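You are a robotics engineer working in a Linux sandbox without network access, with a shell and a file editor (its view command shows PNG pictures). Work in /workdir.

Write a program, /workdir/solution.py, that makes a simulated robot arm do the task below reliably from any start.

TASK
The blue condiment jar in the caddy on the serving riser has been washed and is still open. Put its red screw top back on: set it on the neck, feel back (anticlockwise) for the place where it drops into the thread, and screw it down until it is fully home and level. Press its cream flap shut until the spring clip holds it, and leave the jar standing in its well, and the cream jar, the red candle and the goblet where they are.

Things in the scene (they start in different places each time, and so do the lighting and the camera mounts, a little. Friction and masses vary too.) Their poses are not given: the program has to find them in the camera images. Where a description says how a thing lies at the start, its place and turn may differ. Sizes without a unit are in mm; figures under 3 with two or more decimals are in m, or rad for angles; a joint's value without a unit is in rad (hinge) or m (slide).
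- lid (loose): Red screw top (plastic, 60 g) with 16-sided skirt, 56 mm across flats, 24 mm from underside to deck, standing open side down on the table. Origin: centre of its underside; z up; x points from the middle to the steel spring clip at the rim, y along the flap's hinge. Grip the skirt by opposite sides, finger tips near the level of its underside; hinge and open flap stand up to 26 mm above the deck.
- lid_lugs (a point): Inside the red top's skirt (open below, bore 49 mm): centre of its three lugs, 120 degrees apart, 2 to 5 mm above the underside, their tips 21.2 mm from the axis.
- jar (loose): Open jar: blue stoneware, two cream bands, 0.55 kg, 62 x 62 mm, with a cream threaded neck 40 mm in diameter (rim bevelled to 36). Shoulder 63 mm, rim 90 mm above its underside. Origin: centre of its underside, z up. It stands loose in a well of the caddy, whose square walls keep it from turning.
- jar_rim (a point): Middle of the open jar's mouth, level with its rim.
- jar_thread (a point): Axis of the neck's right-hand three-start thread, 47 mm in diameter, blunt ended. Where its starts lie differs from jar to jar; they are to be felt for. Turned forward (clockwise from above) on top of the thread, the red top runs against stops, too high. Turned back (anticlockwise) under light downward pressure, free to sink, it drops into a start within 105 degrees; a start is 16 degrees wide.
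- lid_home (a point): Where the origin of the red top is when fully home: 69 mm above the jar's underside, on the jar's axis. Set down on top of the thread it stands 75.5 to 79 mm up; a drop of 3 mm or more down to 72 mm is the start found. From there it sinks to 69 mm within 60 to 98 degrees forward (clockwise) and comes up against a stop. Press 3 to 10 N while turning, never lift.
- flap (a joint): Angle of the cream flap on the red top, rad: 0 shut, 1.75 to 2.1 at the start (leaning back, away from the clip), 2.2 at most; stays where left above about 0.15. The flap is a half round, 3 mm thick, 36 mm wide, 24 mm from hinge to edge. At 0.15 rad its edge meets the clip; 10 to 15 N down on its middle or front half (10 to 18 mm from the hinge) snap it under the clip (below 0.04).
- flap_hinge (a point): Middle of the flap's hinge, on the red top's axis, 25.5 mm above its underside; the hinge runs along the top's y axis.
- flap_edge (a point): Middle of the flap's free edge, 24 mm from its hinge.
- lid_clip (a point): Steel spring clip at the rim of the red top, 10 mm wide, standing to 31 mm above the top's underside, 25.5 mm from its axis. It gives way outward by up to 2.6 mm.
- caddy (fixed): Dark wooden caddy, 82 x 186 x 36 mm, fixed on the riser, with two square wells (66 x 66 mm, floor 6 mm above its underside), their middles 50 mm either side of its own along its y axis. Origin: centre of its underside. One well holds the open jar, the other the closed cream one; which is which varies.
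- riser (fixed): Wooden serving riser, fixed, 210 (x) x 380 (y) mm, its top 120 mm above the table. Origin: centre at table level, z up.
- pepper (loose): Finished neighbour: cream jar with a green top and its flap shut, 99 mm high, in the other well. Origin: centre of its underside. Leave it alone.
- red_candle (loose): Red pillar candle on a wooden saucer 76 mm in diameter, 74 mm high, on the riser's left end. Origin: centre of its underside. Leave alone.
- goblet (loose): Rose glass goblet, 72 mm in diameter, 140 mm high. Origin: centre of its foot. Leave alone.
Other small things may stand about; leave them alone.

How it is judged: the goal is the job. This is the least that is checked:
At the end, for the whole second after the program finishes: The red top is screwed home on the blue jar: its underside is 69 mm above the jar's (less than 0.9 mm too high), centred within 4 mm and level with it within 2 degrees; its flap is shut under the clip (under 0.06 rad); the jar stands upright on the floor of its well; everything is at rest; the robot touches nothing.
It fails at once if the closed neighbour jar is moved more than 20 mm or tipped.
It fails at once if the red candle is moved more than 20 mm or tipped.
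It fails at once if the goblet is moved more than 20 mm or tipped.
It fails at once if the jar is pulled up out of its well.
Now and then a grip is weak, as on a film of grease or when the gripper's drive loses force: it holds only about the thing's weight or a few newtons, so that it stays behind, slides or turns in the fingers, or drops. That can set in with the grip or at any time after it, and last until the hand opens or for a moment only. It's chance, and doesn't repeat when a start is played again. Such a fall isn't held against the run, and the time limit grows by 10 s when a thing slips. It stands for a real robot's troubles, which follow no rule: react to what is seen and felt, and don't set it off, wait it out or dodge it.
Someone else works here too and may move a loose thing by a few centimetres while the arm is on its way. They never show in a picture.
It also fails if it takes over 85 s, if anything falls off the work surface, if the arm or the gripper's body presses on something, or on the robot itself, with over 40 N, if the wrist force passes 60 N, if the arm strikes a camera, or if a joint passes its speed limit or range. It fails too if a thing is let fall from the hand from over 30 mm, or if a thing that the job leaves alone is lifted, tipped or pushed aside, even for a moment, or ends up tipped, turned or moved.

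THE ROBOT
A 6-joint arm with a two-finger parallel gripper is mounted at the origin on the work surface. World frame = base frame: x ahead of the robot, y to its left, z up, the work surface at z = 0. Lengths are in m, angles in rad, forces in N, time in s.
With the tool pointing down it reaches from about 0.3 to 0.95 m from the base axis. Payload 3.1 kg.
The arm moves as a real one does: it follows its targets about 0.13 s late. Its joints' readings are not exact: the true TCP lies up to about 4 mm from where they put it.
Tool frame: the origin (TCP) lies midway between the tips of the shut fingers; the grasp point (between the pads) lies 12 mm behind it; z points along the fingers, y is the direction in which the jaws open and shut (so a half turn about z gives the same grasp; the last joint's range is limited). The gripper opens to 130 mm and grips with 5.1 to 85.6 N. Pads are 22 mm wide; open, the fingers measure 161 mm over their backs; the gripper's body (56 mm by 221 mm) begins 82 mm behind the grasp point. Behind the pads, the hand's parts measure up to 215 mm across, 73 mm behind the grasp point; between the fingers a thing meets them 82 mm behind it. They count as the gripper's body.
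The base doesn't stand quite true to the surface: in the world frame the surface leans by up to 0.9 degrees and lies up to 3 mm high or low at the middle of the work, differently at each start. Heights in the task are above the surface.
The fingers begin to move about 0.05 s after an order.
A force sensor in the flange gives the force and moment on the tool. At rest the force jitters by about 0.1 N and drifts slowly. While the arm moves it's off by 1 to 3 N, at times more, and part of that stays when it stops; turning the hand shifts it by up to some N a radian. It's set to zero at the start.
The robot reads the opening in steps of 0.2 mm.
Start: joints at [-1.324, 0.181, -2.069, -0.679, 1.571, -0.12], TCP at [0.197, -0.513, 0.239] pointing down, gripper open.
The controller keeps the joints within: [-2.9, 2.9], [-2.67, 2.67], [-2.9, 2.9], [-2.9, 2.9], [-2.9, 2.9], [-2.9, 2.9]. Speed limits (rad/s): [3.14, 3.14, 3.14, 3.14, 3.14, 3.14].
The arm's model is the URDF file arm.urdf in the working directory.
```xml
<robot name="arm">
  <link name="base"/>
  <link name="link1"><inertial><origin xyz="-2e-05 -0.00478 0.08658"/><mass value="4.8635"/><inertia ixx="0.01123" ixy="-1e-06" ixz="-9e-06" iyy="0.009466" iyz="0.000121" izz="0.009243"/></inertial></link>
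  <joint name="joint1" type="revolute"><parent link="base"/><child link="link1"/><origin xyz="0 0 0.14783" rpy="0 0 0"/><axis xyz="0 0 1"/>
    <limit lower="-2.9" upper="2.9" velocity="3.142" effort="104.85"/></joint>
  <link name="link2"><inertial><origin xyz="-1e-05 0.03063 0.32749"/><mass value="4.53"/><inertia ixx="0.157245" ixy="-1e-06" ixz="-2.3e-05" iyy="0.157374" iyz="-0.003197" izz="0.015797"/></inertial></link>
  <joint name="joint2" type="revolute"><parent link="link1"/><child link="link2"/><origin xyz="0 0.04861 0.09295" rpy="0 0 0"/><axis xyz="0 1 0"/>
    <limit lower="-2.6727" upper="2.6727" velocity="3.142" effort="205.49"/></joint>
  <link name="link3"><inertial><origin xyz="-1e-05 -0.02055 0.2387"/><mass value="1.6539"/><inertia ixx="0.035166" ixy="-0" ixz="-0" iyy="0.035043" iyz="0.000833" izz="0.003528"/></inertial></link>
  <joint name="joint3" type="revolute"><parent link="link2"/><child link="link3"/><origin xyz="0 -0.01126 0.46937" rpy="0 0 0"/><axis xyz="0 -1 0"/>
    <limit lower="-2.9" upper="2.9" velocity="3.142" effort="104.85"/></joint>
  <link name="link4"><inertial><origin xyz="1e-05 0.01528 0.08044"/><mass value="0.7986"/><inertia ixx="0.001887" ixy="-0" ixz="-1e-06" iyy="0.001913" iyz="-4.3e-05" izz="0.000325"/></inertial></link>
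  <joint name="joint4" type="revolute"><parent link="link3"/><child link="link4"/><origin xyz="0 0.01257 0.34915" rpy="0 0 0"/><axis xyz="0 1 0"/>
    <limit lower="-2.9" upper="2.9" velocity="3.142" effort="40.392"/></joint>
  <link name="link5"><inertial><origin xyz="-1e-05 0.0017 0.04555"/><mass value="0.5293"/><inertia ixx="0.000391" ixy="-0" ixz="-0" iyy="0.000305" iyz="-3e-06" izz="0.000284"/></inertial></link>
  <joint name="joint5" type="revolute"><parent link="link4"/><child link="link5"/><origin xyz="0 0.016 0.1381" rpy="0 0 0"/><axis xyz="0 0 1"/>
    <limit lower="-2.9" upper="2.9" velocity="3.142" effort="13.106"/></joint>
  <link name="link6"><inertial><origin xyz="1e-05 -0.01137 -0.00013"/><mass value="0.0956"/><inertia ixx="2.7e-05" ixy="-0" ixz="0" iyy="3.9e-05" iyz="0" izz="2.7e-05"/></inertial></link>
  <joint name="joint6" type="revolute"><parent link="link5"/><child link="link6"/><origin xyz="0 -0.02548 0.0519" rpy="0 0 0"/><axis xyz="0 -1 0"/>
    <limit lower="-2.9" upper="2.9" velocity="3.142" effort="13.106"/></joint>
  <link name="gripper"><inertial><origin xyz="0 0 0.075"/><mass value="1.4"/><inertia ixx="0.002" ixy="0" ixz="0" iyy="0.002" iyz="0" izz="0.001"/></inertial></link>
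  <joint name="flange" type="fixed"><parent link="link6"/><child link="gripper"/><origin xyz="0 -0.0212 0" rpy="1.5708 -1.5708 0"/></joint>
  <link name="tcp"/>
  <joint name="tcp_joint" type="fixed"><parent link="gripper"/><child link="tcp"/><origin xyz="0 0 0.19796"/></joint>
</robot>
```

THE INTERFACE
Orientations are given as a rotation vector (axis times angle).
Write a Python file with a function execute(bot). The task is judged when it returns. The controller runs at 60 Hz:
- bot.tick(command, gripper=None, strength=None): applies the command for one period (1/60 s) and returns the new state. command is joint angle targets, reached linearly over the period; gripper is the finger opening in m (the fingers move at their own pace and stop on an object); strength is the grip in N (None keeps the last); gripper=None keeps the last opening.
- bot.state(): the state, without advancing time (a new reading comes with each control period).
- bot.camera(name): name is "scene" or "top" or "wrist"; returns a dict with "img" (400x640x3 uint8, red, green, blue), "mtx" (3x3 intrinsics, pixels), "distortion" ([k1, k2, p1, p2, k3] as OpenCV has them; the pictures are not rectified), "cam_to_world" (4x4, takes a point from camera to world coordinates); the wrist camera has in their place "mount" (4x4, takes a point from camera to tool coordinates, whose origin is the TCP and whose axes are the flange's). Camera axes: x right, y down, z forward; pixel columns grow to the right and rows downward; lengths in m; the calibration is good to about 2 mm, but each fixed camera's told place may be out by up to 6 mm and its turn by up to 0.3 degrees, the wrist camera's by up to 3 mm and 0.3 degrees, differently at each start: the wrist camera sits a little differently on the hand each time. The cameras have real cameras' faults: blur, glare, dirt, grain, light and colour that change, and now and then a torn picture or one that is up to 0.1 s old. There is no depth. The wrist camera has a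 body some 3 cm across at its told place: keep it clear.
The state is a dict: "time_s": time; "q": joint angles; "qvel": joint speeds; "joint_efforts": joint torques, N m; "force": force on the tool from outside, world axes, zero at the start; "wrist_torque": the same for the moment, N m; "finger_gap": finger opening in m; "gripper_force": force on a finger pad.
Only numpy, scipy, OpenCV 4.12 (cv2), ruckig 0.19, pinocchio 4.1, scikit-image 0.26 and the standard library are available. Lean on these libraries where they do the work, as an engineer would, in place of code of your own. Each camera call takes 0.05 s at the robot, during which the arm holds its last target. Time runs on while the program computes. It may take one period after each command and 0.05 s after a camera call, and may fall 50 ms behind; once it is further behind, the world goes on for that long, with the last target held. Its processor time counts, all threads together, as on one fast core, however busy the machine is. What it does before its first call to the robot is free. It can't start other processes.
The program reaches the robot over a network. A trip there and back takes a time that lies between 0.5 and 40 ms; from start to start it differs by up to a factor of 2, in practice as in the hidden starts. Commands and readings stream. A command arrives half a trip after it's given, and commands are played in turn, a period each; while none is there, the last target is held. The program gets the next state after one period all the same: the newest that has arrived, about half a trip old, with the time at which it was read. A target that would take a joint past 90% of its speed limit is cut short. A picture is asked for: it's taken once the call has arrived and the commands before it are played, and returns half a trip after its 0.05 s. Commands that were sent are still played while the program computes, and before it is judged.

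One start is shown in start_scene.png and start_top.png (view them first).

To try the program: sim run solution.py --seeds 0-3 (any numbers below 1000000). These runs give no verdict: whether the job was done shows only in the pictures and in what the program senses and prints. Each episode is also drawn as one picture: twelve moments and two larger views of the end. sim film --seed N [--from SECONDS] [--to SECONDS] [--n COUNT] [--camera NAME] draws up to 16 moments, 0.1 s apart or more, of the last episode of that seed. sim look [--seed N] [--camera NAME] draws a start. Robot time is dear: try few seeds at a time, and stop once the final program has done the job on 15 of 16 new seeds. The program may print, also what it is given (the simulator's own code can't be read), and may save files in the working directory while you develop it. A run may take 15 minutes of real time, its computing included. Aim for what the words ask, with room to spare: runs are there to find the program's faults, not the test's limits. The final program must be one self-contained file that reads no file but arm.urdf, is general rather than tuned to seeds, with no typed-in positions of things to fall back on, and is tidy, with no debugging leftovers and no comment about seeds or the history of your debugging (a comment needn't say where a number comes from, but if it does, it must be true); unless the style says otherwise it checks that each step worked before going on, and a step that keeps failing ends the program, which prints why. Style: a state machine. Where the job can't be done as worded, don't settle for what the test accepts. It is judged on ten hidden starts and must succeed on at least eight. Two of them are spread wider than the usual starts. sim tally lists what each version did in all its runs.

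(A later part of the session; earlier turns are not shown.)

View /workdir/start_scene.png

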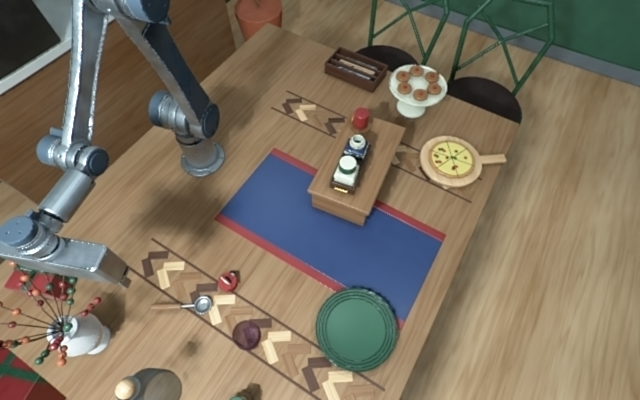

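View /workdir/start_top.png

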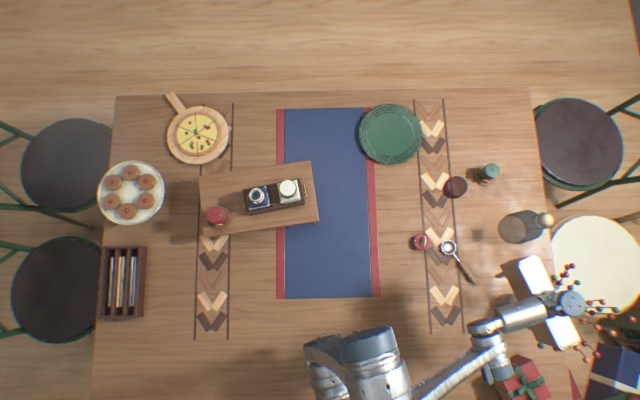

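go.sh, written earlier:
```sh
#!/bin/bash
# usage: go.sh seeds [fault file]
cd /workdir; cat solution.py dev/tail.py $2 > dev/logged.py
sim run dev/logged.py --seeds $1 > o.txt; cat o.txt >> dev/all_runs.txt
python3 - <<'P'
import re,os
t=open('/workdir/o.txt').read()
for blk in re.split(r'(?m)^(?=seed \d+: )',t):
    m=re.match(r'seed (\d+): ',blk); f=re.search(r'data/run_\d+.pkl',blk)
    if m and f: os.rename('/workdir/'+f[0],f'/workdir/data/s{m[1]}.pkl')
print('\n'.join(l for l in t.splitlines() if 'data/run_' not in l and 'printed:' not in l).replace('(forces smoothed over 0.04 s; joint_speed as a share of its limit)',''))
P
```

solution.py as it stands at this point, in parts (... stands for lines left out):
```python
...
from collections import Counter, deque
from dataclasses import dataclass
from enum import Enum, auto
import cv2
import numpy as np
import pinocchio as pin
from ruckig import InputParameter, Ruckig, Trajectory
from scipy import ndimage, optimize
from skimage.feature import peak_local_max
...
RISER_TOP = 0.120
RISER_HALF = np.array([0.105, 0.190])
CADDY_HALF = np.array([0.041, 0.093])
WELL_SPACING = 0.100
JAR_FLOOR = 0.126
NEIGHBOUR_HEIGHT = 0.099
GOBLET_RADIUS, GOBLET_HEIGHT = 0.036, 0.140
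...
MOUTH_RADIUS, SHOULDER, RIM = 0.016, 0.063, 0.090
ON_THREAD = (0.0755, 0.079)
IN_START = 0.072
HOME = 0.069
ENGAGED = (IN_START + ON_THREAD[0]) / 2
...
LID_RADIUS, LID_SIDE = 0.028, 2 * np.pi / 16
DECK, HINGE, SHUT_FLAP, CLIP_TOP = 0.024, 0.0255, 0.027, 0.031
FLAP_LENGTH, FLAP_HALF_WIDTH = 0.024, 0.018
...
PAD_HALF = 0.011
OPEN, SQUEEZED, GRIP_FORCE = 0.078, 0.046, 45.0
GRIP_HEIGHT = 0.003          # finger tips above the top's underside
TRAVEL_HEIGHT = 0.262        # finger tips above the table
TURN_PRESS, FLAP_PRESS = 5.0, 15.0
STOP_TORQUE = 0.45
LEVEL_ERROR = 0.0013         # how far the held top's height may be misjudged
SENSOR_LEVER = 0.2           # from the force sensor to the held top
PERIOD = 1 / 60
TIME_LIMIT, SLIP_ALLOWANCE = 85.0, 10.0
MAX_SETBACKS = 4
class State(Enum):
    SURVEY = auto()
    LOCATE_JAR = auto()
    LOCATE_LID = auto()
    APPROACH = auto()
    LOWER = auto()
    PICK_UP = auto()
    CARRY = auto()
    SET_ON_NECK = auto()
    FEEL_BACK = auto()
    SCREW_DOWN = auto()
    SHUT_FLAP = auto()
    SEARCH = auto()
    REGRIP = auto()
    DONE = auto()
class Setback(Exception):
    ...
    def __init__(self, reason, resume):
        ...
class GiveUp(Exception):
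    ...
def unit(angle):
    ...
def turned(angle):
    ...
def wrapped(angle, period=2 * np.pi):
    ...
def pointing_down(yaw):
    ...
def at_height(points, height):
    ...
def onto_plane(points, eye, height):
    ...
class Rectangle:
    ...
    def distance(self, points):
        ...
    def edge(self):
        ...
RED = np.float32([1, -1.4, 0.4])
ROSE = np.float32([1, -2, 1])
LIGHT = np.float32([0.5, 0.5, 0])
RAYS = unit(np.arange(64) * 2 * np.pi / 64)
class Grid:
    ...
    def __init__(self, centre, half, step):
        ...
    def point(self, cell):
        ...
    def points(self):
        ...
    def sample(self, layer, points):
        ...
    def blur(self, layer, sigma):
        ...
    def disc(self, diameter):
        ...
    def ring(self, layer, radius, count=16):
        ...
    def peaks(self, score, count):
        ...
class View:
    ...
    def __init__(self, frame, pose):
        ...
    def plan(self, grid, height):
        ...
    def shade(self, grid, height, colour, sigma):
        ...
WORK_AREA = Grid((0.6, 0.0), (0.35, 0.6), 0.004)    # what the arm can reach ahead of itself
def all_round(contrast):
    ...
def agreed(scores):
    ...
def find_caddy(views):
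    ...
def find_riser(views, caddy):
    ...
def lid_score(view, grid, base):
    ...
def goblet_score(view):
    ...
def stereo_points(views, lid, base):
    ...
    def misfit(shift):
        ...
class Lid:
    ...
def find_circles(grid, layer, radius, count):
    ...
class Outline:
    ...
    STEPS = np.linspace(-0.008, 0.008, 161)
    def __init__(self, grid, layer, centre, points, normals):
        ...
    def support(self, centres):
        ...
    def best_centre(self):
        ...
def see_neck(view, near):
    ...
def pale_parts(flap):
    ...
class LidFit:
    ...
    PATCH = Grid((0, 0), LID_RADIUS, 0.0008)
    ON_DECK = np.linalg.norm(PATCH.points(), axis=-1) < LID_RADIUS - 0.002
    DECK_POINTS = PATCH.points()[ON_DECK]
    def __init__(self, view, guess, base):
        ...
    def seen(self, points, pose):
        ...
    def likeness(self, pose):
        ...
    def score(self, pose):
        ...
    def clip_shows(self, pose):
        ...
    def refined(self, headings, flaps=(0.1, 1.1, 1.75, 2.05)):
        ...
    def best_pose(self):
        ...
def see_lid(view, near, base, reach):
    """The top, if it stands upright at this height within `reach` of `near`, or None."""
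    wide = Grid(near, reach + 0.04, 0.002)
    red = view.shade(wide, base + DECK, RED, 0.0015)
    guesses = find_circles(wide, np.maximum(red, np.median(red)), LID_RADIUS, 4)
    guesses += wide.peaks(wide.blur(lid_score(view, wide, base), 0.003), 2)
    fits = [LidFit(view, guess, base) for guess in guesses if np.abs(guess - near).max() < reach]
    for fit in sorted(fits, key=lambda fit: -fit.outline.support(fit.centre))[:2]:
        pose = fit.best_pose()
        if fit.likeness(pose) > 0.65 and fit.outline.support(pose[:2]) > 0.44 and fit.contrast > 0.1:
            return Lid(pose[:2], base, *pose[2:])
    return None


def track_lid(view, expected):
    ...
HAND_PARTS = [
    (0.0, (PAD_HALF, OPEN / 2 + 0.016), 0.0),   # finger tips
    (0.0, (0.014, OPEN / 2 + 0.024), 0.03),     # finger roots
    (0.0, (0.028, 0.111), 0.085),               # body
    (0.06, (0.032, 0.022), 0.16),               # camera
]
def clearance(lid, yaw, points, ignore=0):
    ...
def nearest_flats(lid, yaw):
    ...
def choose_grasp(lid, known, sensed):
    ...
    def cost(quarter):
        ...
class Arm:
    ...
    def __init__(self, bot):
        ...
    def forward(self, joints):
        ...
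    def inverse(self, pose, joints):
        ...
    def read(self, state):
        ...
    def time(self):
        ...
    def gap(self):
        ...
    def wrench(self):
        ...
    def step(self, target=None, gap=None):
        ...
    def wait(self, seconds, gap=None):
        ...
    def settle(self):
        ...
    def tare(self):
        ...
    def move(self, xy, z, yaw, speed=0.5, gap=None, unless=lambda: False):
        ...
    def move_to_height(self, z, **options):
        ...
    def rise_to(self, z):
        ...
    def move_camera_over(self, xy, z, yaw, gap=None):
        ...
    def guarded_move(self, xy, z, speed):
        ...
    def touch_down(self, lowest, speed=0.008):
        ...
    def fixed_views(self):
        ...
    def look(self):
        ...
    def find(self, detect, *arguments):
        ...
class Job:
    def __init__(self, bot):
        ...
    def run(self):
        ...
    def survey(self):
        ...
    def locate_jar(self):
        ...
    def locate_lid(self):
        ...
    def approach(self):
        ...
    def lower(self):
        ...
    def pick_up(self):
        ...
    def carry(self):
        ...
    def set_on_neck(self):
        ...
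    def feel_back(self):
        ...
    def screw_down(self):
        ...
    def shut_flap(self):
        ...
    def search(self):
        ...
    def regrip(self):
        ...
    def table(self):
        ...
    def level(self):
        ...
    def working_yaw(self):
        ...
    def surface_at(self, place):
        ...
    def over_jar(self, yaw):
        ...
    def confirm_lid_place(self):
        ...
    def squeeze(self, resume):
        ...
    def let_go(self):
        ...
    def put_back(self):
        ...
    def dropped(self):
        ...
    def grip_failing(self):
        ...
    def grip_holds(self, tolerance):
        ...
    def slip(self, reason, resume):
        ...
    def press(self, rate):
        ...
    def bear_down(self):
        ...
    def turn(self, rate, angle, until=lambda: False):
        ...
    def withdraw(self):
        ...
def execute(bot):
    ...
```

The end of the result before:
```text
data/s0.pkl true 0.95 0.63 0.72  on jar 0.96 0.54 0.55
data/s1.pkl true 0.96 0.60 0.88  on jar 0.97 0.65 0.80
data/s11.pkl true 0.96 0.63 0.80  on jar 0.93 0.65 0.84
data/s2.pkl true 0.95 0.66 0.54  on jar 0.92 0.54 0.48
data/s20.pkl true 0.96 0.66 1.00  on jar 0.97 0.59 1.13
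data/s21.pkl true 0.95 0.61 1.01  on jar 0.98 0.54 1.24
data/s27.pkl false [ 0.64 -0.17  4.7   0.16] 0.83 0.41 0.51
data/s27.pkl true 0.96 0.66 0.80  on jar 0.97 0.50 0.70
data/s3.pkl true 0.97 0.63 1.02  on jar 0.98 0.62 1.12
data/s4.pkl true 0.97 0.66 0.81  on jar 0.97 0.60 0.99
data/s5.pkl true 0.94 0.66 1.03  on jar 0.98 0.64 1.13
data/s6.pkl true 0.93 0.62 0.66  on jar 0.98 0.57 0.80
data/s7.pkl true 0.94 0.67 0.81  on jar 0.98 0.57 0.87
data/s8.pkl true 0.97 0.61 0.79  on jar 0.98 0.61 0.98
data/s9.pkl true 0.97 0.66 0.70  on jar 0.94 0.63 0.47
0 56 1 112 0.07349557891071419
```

```bash
cd /workdir; python3 - <<'E'
s=open('solution.py').read()
a="        if fit.likeness(pose) > 0.65 and fit.outline.support(pose[:2]) > 0.44 and fit.contrast > 0.1:"
assert a in s
s=s.replace(a,"        if fit.score(pose) > 1.32 and fit.outline.support(pose[:2]) > 0.42 and fit.contrast > 0.1:")
open('solution.py','w').write(s)
E
cat > dev/f_drop.py <<'E'
_S={}
def _FAULT(b,g,st):
    # opens the hand for a moment part-way through the first carry
    a=b.job.arm
    if b.tag=='carry' and 't' not in _S and a.pose[2]>.24:
        d=np.linalg.norm(a.pose[:2]-b.job.jar); _S.setdefault('d0',d)
        frac=[.75,.45,.2][int(abs(b.pics[1]['cam_to_world'][2,3])*1e4)%3]
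        if d<frac*_S['d0']: _S['t']=a.time; print('   inject drop at',a.pose.round(3),frac)
    if 't' in _S and not _S.get('done'):
        if a.time<_S['t']+.25: return .062,st
        _S['done']=1; return SQUEEZED,st
    return g,st
E
dev/go.sh 30-33 dev/f_drop.py | grep -v -E "survey|locate_lid  "
```

```text
seed 30: ran (32.71 s, 2.48 s of it while the program computed)
  peaks : {'wrist_N': 6.89, 'joint_speed': 0.73}
       10.4 locate_jar  jar [0.5065 0.2327] floor 0.1220 mount [ 0.2 -0.6  0. ] 
       16.3 approach    lid [ 0.4595 -0.3535] flap 2.01 yaw -172 off 0 clear 41 22 
       19.3 lower        
       20.7 pick_up     base 4.5 gap 0.05586 grips (0.3 0.3 35)
       inject drop at [ 0.474 -0.202  0.259 -2.197] 0.75
       23.0 carry        
    23.0 s, CARRY: the top fell from the hand; resuming at SEARCH.
       24.4 search       
    24.4 s, SEARCH: no upright top is to be seen; resuming at SEARCH.
       25.8 search       
    25.8 s, SEARCH: no upright top is to be seen; resuming at SEARCH.
       28.4 search       
    28.4 s, SEARCH: no upright top is to be seen; resuming at SEARCH.
       30.2 search       
    Stopped in SEARCH: it keeps failing: no upright top is to be seen.
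seed 31: ran (37.08 s, 0.97 s of it while the program computed)
  peaks : {'wrist_N': 7.6, 'joint_speed': 0.72}; upsets: ['lid was moved 18 mm at 13.3 s']
        8.8 locate_jar  jar [ 0.6375 -0.147 ] floor 0.1270 mount [-2.2 -3.6  0. ] 
       14.5 approach    lid [ 0.4363 -0.2386] flap 1.89 yaw -139 off 0 clear 64 65 
    14.5 s, APPROACH: the top has been moved; resuming at LOCATE_LID.
       20.3 approach    lid [ 0.4368 -0.2207] flap 1.90 yaw -159 off -0 clear 66 64 
       24.1 lower        
       25.5 pick_up     base -2.4 gap 0.05586 grips (0.9 1.2 -169)
       inject drop at [ 0.55  -0.18   0.264 -1.471] 0.45
       28.0 carry        
    28.0 s, CARRY: the top fell from the hand; resuming at SEARCH.
       29.7 search       
       34.8 approach    lid [ 0.3502 -0.0048] flap 2.12 yaw -136 off 0 clear 88 9 
       35.0 lower        
    Stopped in LOWER: the arm cannot reach the pose [ 0.35  -0.005  0.046 -2.365].
seed 32: ran (32.34 s, 2.58 s of it while the program computed)
  peaks : {'wrist_N': 6.25, 'joint_speed': 0.72}
        8.9 locate_jar  jar [0.6577 0.1062] floor 0.1272 mount [-1.2 -0.7  0. ] 
       14.0 approach    lid [ 0.4717 -0.2901] flap 1.85 yaw -98 off -0 clear 53 28 
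       17.5 lower        
       19.0 pick_up     base -0.3 gap 0.05586 grips (1.0 0.7 -80)
       inject drop at [ 0.576 -0.07   0.265 -0.811] 0.45
       21.4 carry        
    21.4 s, CARRY: the top fell from the hand; resuming at SEARCH.
       23.4 search       
    23.4 s, SEARCH: no upright top is to be seen; resuming at SEARCH.
       25.3 search       
    25.3 s, SEARCH: no upright top is to be seen; resuming at SEARCH.
       27.7 search       
    27.7 s, SEARCH: no upright top is to be seen; resuming at SEARCH.
       29.6 search       
    Stopped in SEARCH: it keeps failing: no upright top is to be seen.
seed 33: ran (36.13 s, 2.36 s of it while the program computed)
  peaks : {'wrist_N': 9.88, 'joint_speed': 0.72}; upsets: ['lid was moved 18 mm at 13.5 s']
        9.3 locate_jar  jar [ 0.6136 -0.0648] floor 0.1229 mount [-3.8 -1.1  0. ] 
       14.7 approach    lid [ 0.4719 -0.218 ] flap 2.04 yaw -70 off -0 clear 15 8 
    14.7 s, APPROACH: the top has been moved; resuming at LOCATE_LID.
       19.8 approach    lid [ 0.4901 -0.2154] flap 2.04 yaw -93 off -0 clear 50 57 
       22.9 lower        
       24.4 pick_up     base 3.3 gap 0.05586 grips (2.0 0.9 -102)
       inject drop at [ 0.524 -0.174  0.26  -1.27 ] 0.75
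       26.3 carry        
    26.3 s, CARRY: the top fell from the hand; resuming at SEARCH.
       28.2 search       
    28.2 s, SEARCH: no upright top is to be seen; resuming at SEARCH.
       30.0 search       
    30.0 s, SEARCH: no upright top is to be seen; resuming at SEARCH.
       32.0 search       
    32.0 s, SEARCH: no upright top is to be seen; resuming at SEARCH.
       33.5 search       
    Stopped in SEARCH: it keeps failing: no upright top is to be seen.
seed 30 drawn, picture: /workdir/pics/film_52_30.png
seed 31 drawn, picture: /workdir/pics/film_52_31.png
seed 32 drawn, picture: /workdir/pics/film_52_32.png
seed 33 drawn, picture: /workdir/pics/film_52_33.png
4 run
```

```bash
cd /workdir; cat > dev/srch.py <<'E'
import pickle,sys,cv2,numpy as np
rows=[]
for s in sys.argv[1].split(','):
    log,pics=pickle.load(open(f'data/s{s}.pkl','rb'))[:2]
    P=[p['img'][:290,40:600].copy() for p in pics if p['tag']=='search'][:3]
    rows.append(np.hstack((P*3)[:3]))
cv2.imwrite('m.png',(255*(np.vstack(rows)/255)**.8).astype(np.uint8)[...,::-1])
E
python3 dev/srch.py 30,31,32,33; sim film --seed 30 --from 22.5 --to 24.2 --n 12 --camera scene
```

View /workdir/m.png

```text
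picture: /workdir/pics/part_0_30.png
```

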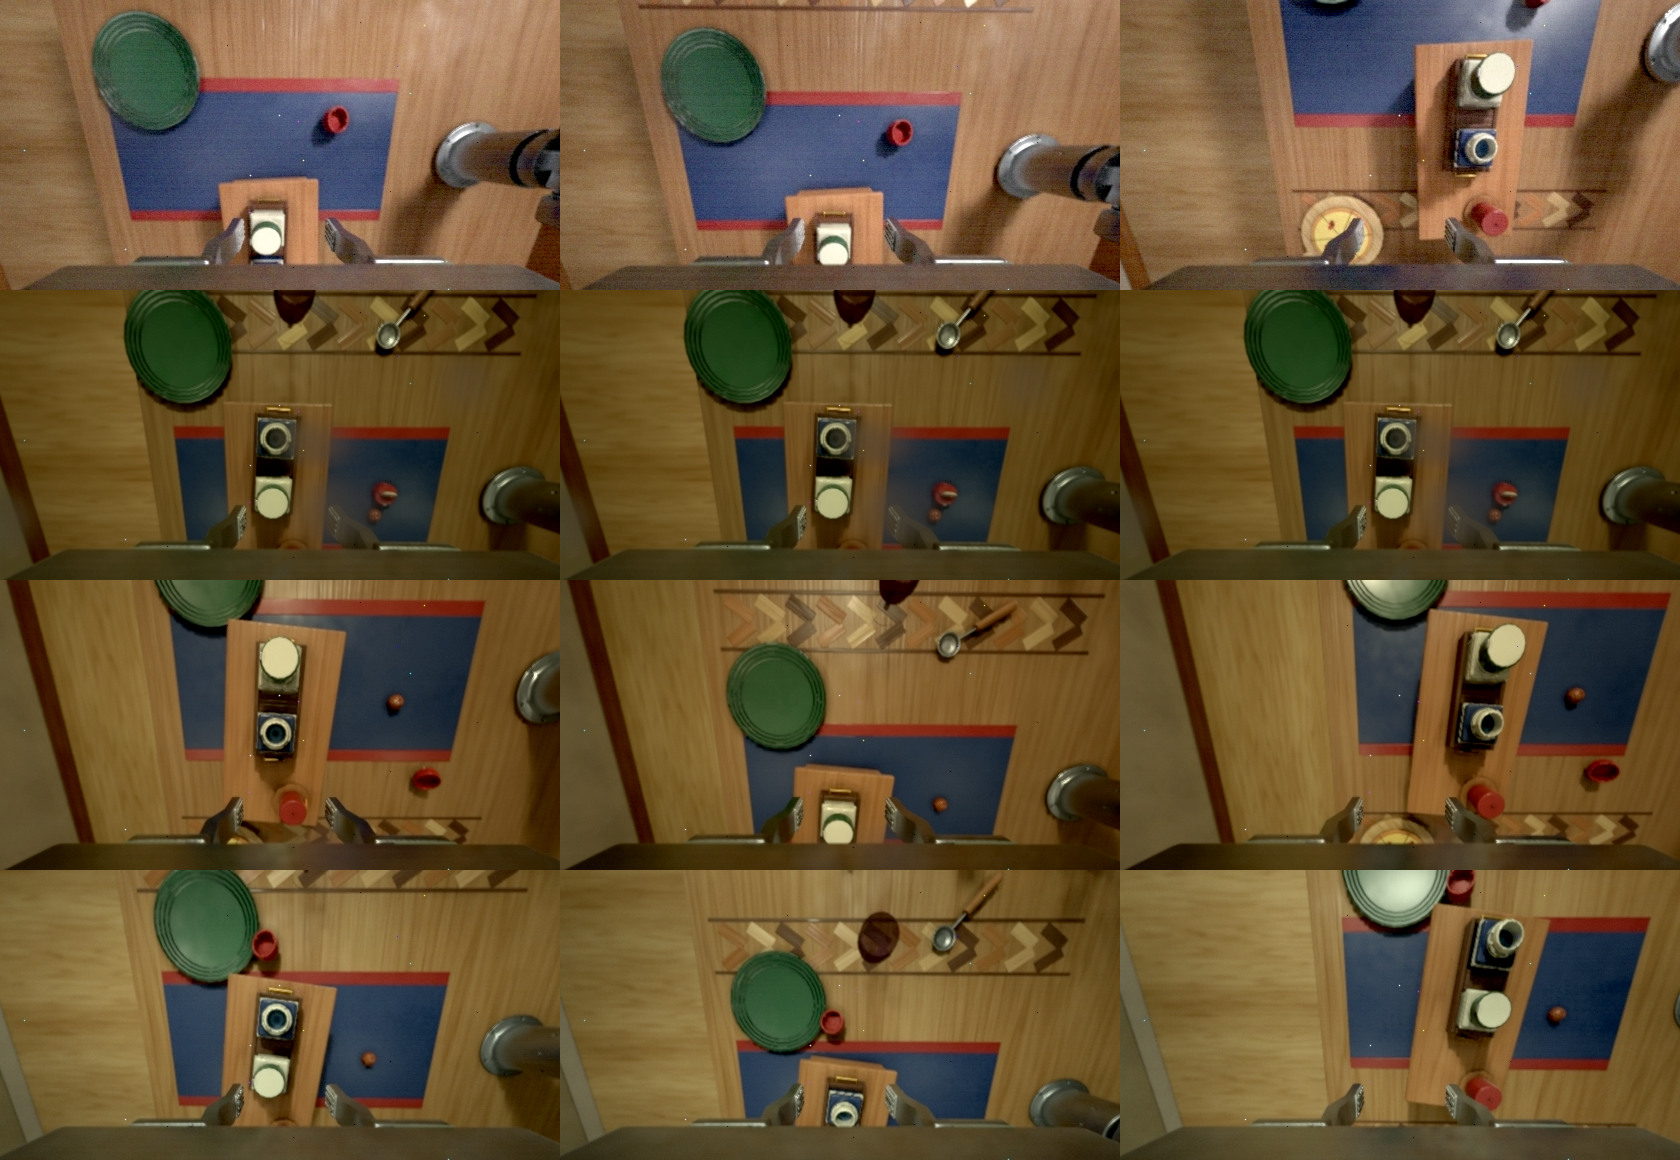

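```bash
cd /workdir; cat > dev/reach.py <<'E'
import sys,pickle,glob; sys.path.insert(0,'.')
from solution import *
class B:
    def camera(s,n): return {'mount':np.eye(4)}
    def state(s): return dict(q=[-1.324,0.181,-2.069,-0.679,1.571,-0.12],force=np.zeros(3),wrist_torque=np.zeros(3),gripper_force=0)
a=Arm(B())
for z in (-.005,.06,.2,.26,.34):
    q=a.joints
    for t in np.linspace(0,1,30): q=a.inverse(a.start*(1-t)+t*np.array([.5,0,z,-1.5]),q)
    o=[]
    for d in(-.002,.002):
        r=.5;p=q
        try:
            while 1: p=a.inverse(np.array([r+d,0,z,-1.5]),p); r+=d
        except GiveUp: o.append((round(r,3),p.round(2)))
    print(z,o)
R=[]
for f in sorted(glob.glob('data/start*')):
    d=pickle.load(open(f,'rb')); V=[View(d[n],d[n]['cam_to_world']) for n in('top','scene')]
    j,c=find_caddy(V); r=find_riser(V,c); sc=agreed([lid_score(v,WORK_AREA,0) for v in V])*(r.distance(WORK_AREA.points())>0); P=WORK_AREA.peaks(sc,3)
    R.append([*P[0],np.linalg.norm(P[0]),np.linalg.norm(j),*[float(WORK_AREA.sample(sc,p[None])[0]) for p in P[:2]]])
R=np.array(R); print(R.min(0).round(3),R.max(0).round(3)); print(np.sort(R[:,2]).round(2)); print((R[:,4]/R[:,5]).round(1))
E
python3 dev/reach.py
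```

```text
-0.005 [(0.36, array([-0.18,  0.96, -2.87, -2.25,  1.57,  1.32])), (1.01, array([-0.07,  1.54, -0.08, -0.05,  1.57,  1.43]))]
0.06 [(0.346, array([-0.19,  0.55, -2.87, -1.85,  1.57,  1.31])), (1.008, array([-0.07,  1.47, -0.04,  0.05,  1.57,  1.43]))]
0.2 [(0.066, array([-1.52, -1.57, -2.52,  0.63,  1.57, -0.02])), (0.984, array([-0.07,  1.28, -0.1 ,  0.2 ,  1.57,  1.43]))]
0.26 [(0.066, array([-1.52, -1.45, -2.38,  0.64,  1.57, -0.02])), (0.966, array([-0.07,  1.2 , -0.1 ,  0.27,  1.57,  1.43]))]
0.34 [(0.066, array([-1.52, -1.31, -2.19,  0.7 ,  1.57, -0.02])), (0.934, array([-0.07,  1.09, -0.1 ,  0.38,  1.57,  1.43]))]
[ 0.356 -0.388  0.425  0.464  0.137  0.045] [ 0.624 -0.12   0.678  0.708  0.375  0.242]
[0.43 0.46 0.47 0.47 0.47 0.48 0.48 0.49 0.49 0.5  0.5  0.53 0.53 0.55
 0.56 0.56 0.56 0.57 0.58 0.58 0.59 0.6  0.62 0.62 0.63 0.63 0.64 0.66
 0.67 0.68]
[6.4 1.9 3.3 2.8 5.5 2.3 2.1 3.2 1.1 2.5 2.8 2.7 2.8 2.  2.4 1.8 3.3 1.4
 2.1 6.6 3.9 1.8 1.3 2.1 2.3 3.  3.3 5.1 2.3 3.7]
```

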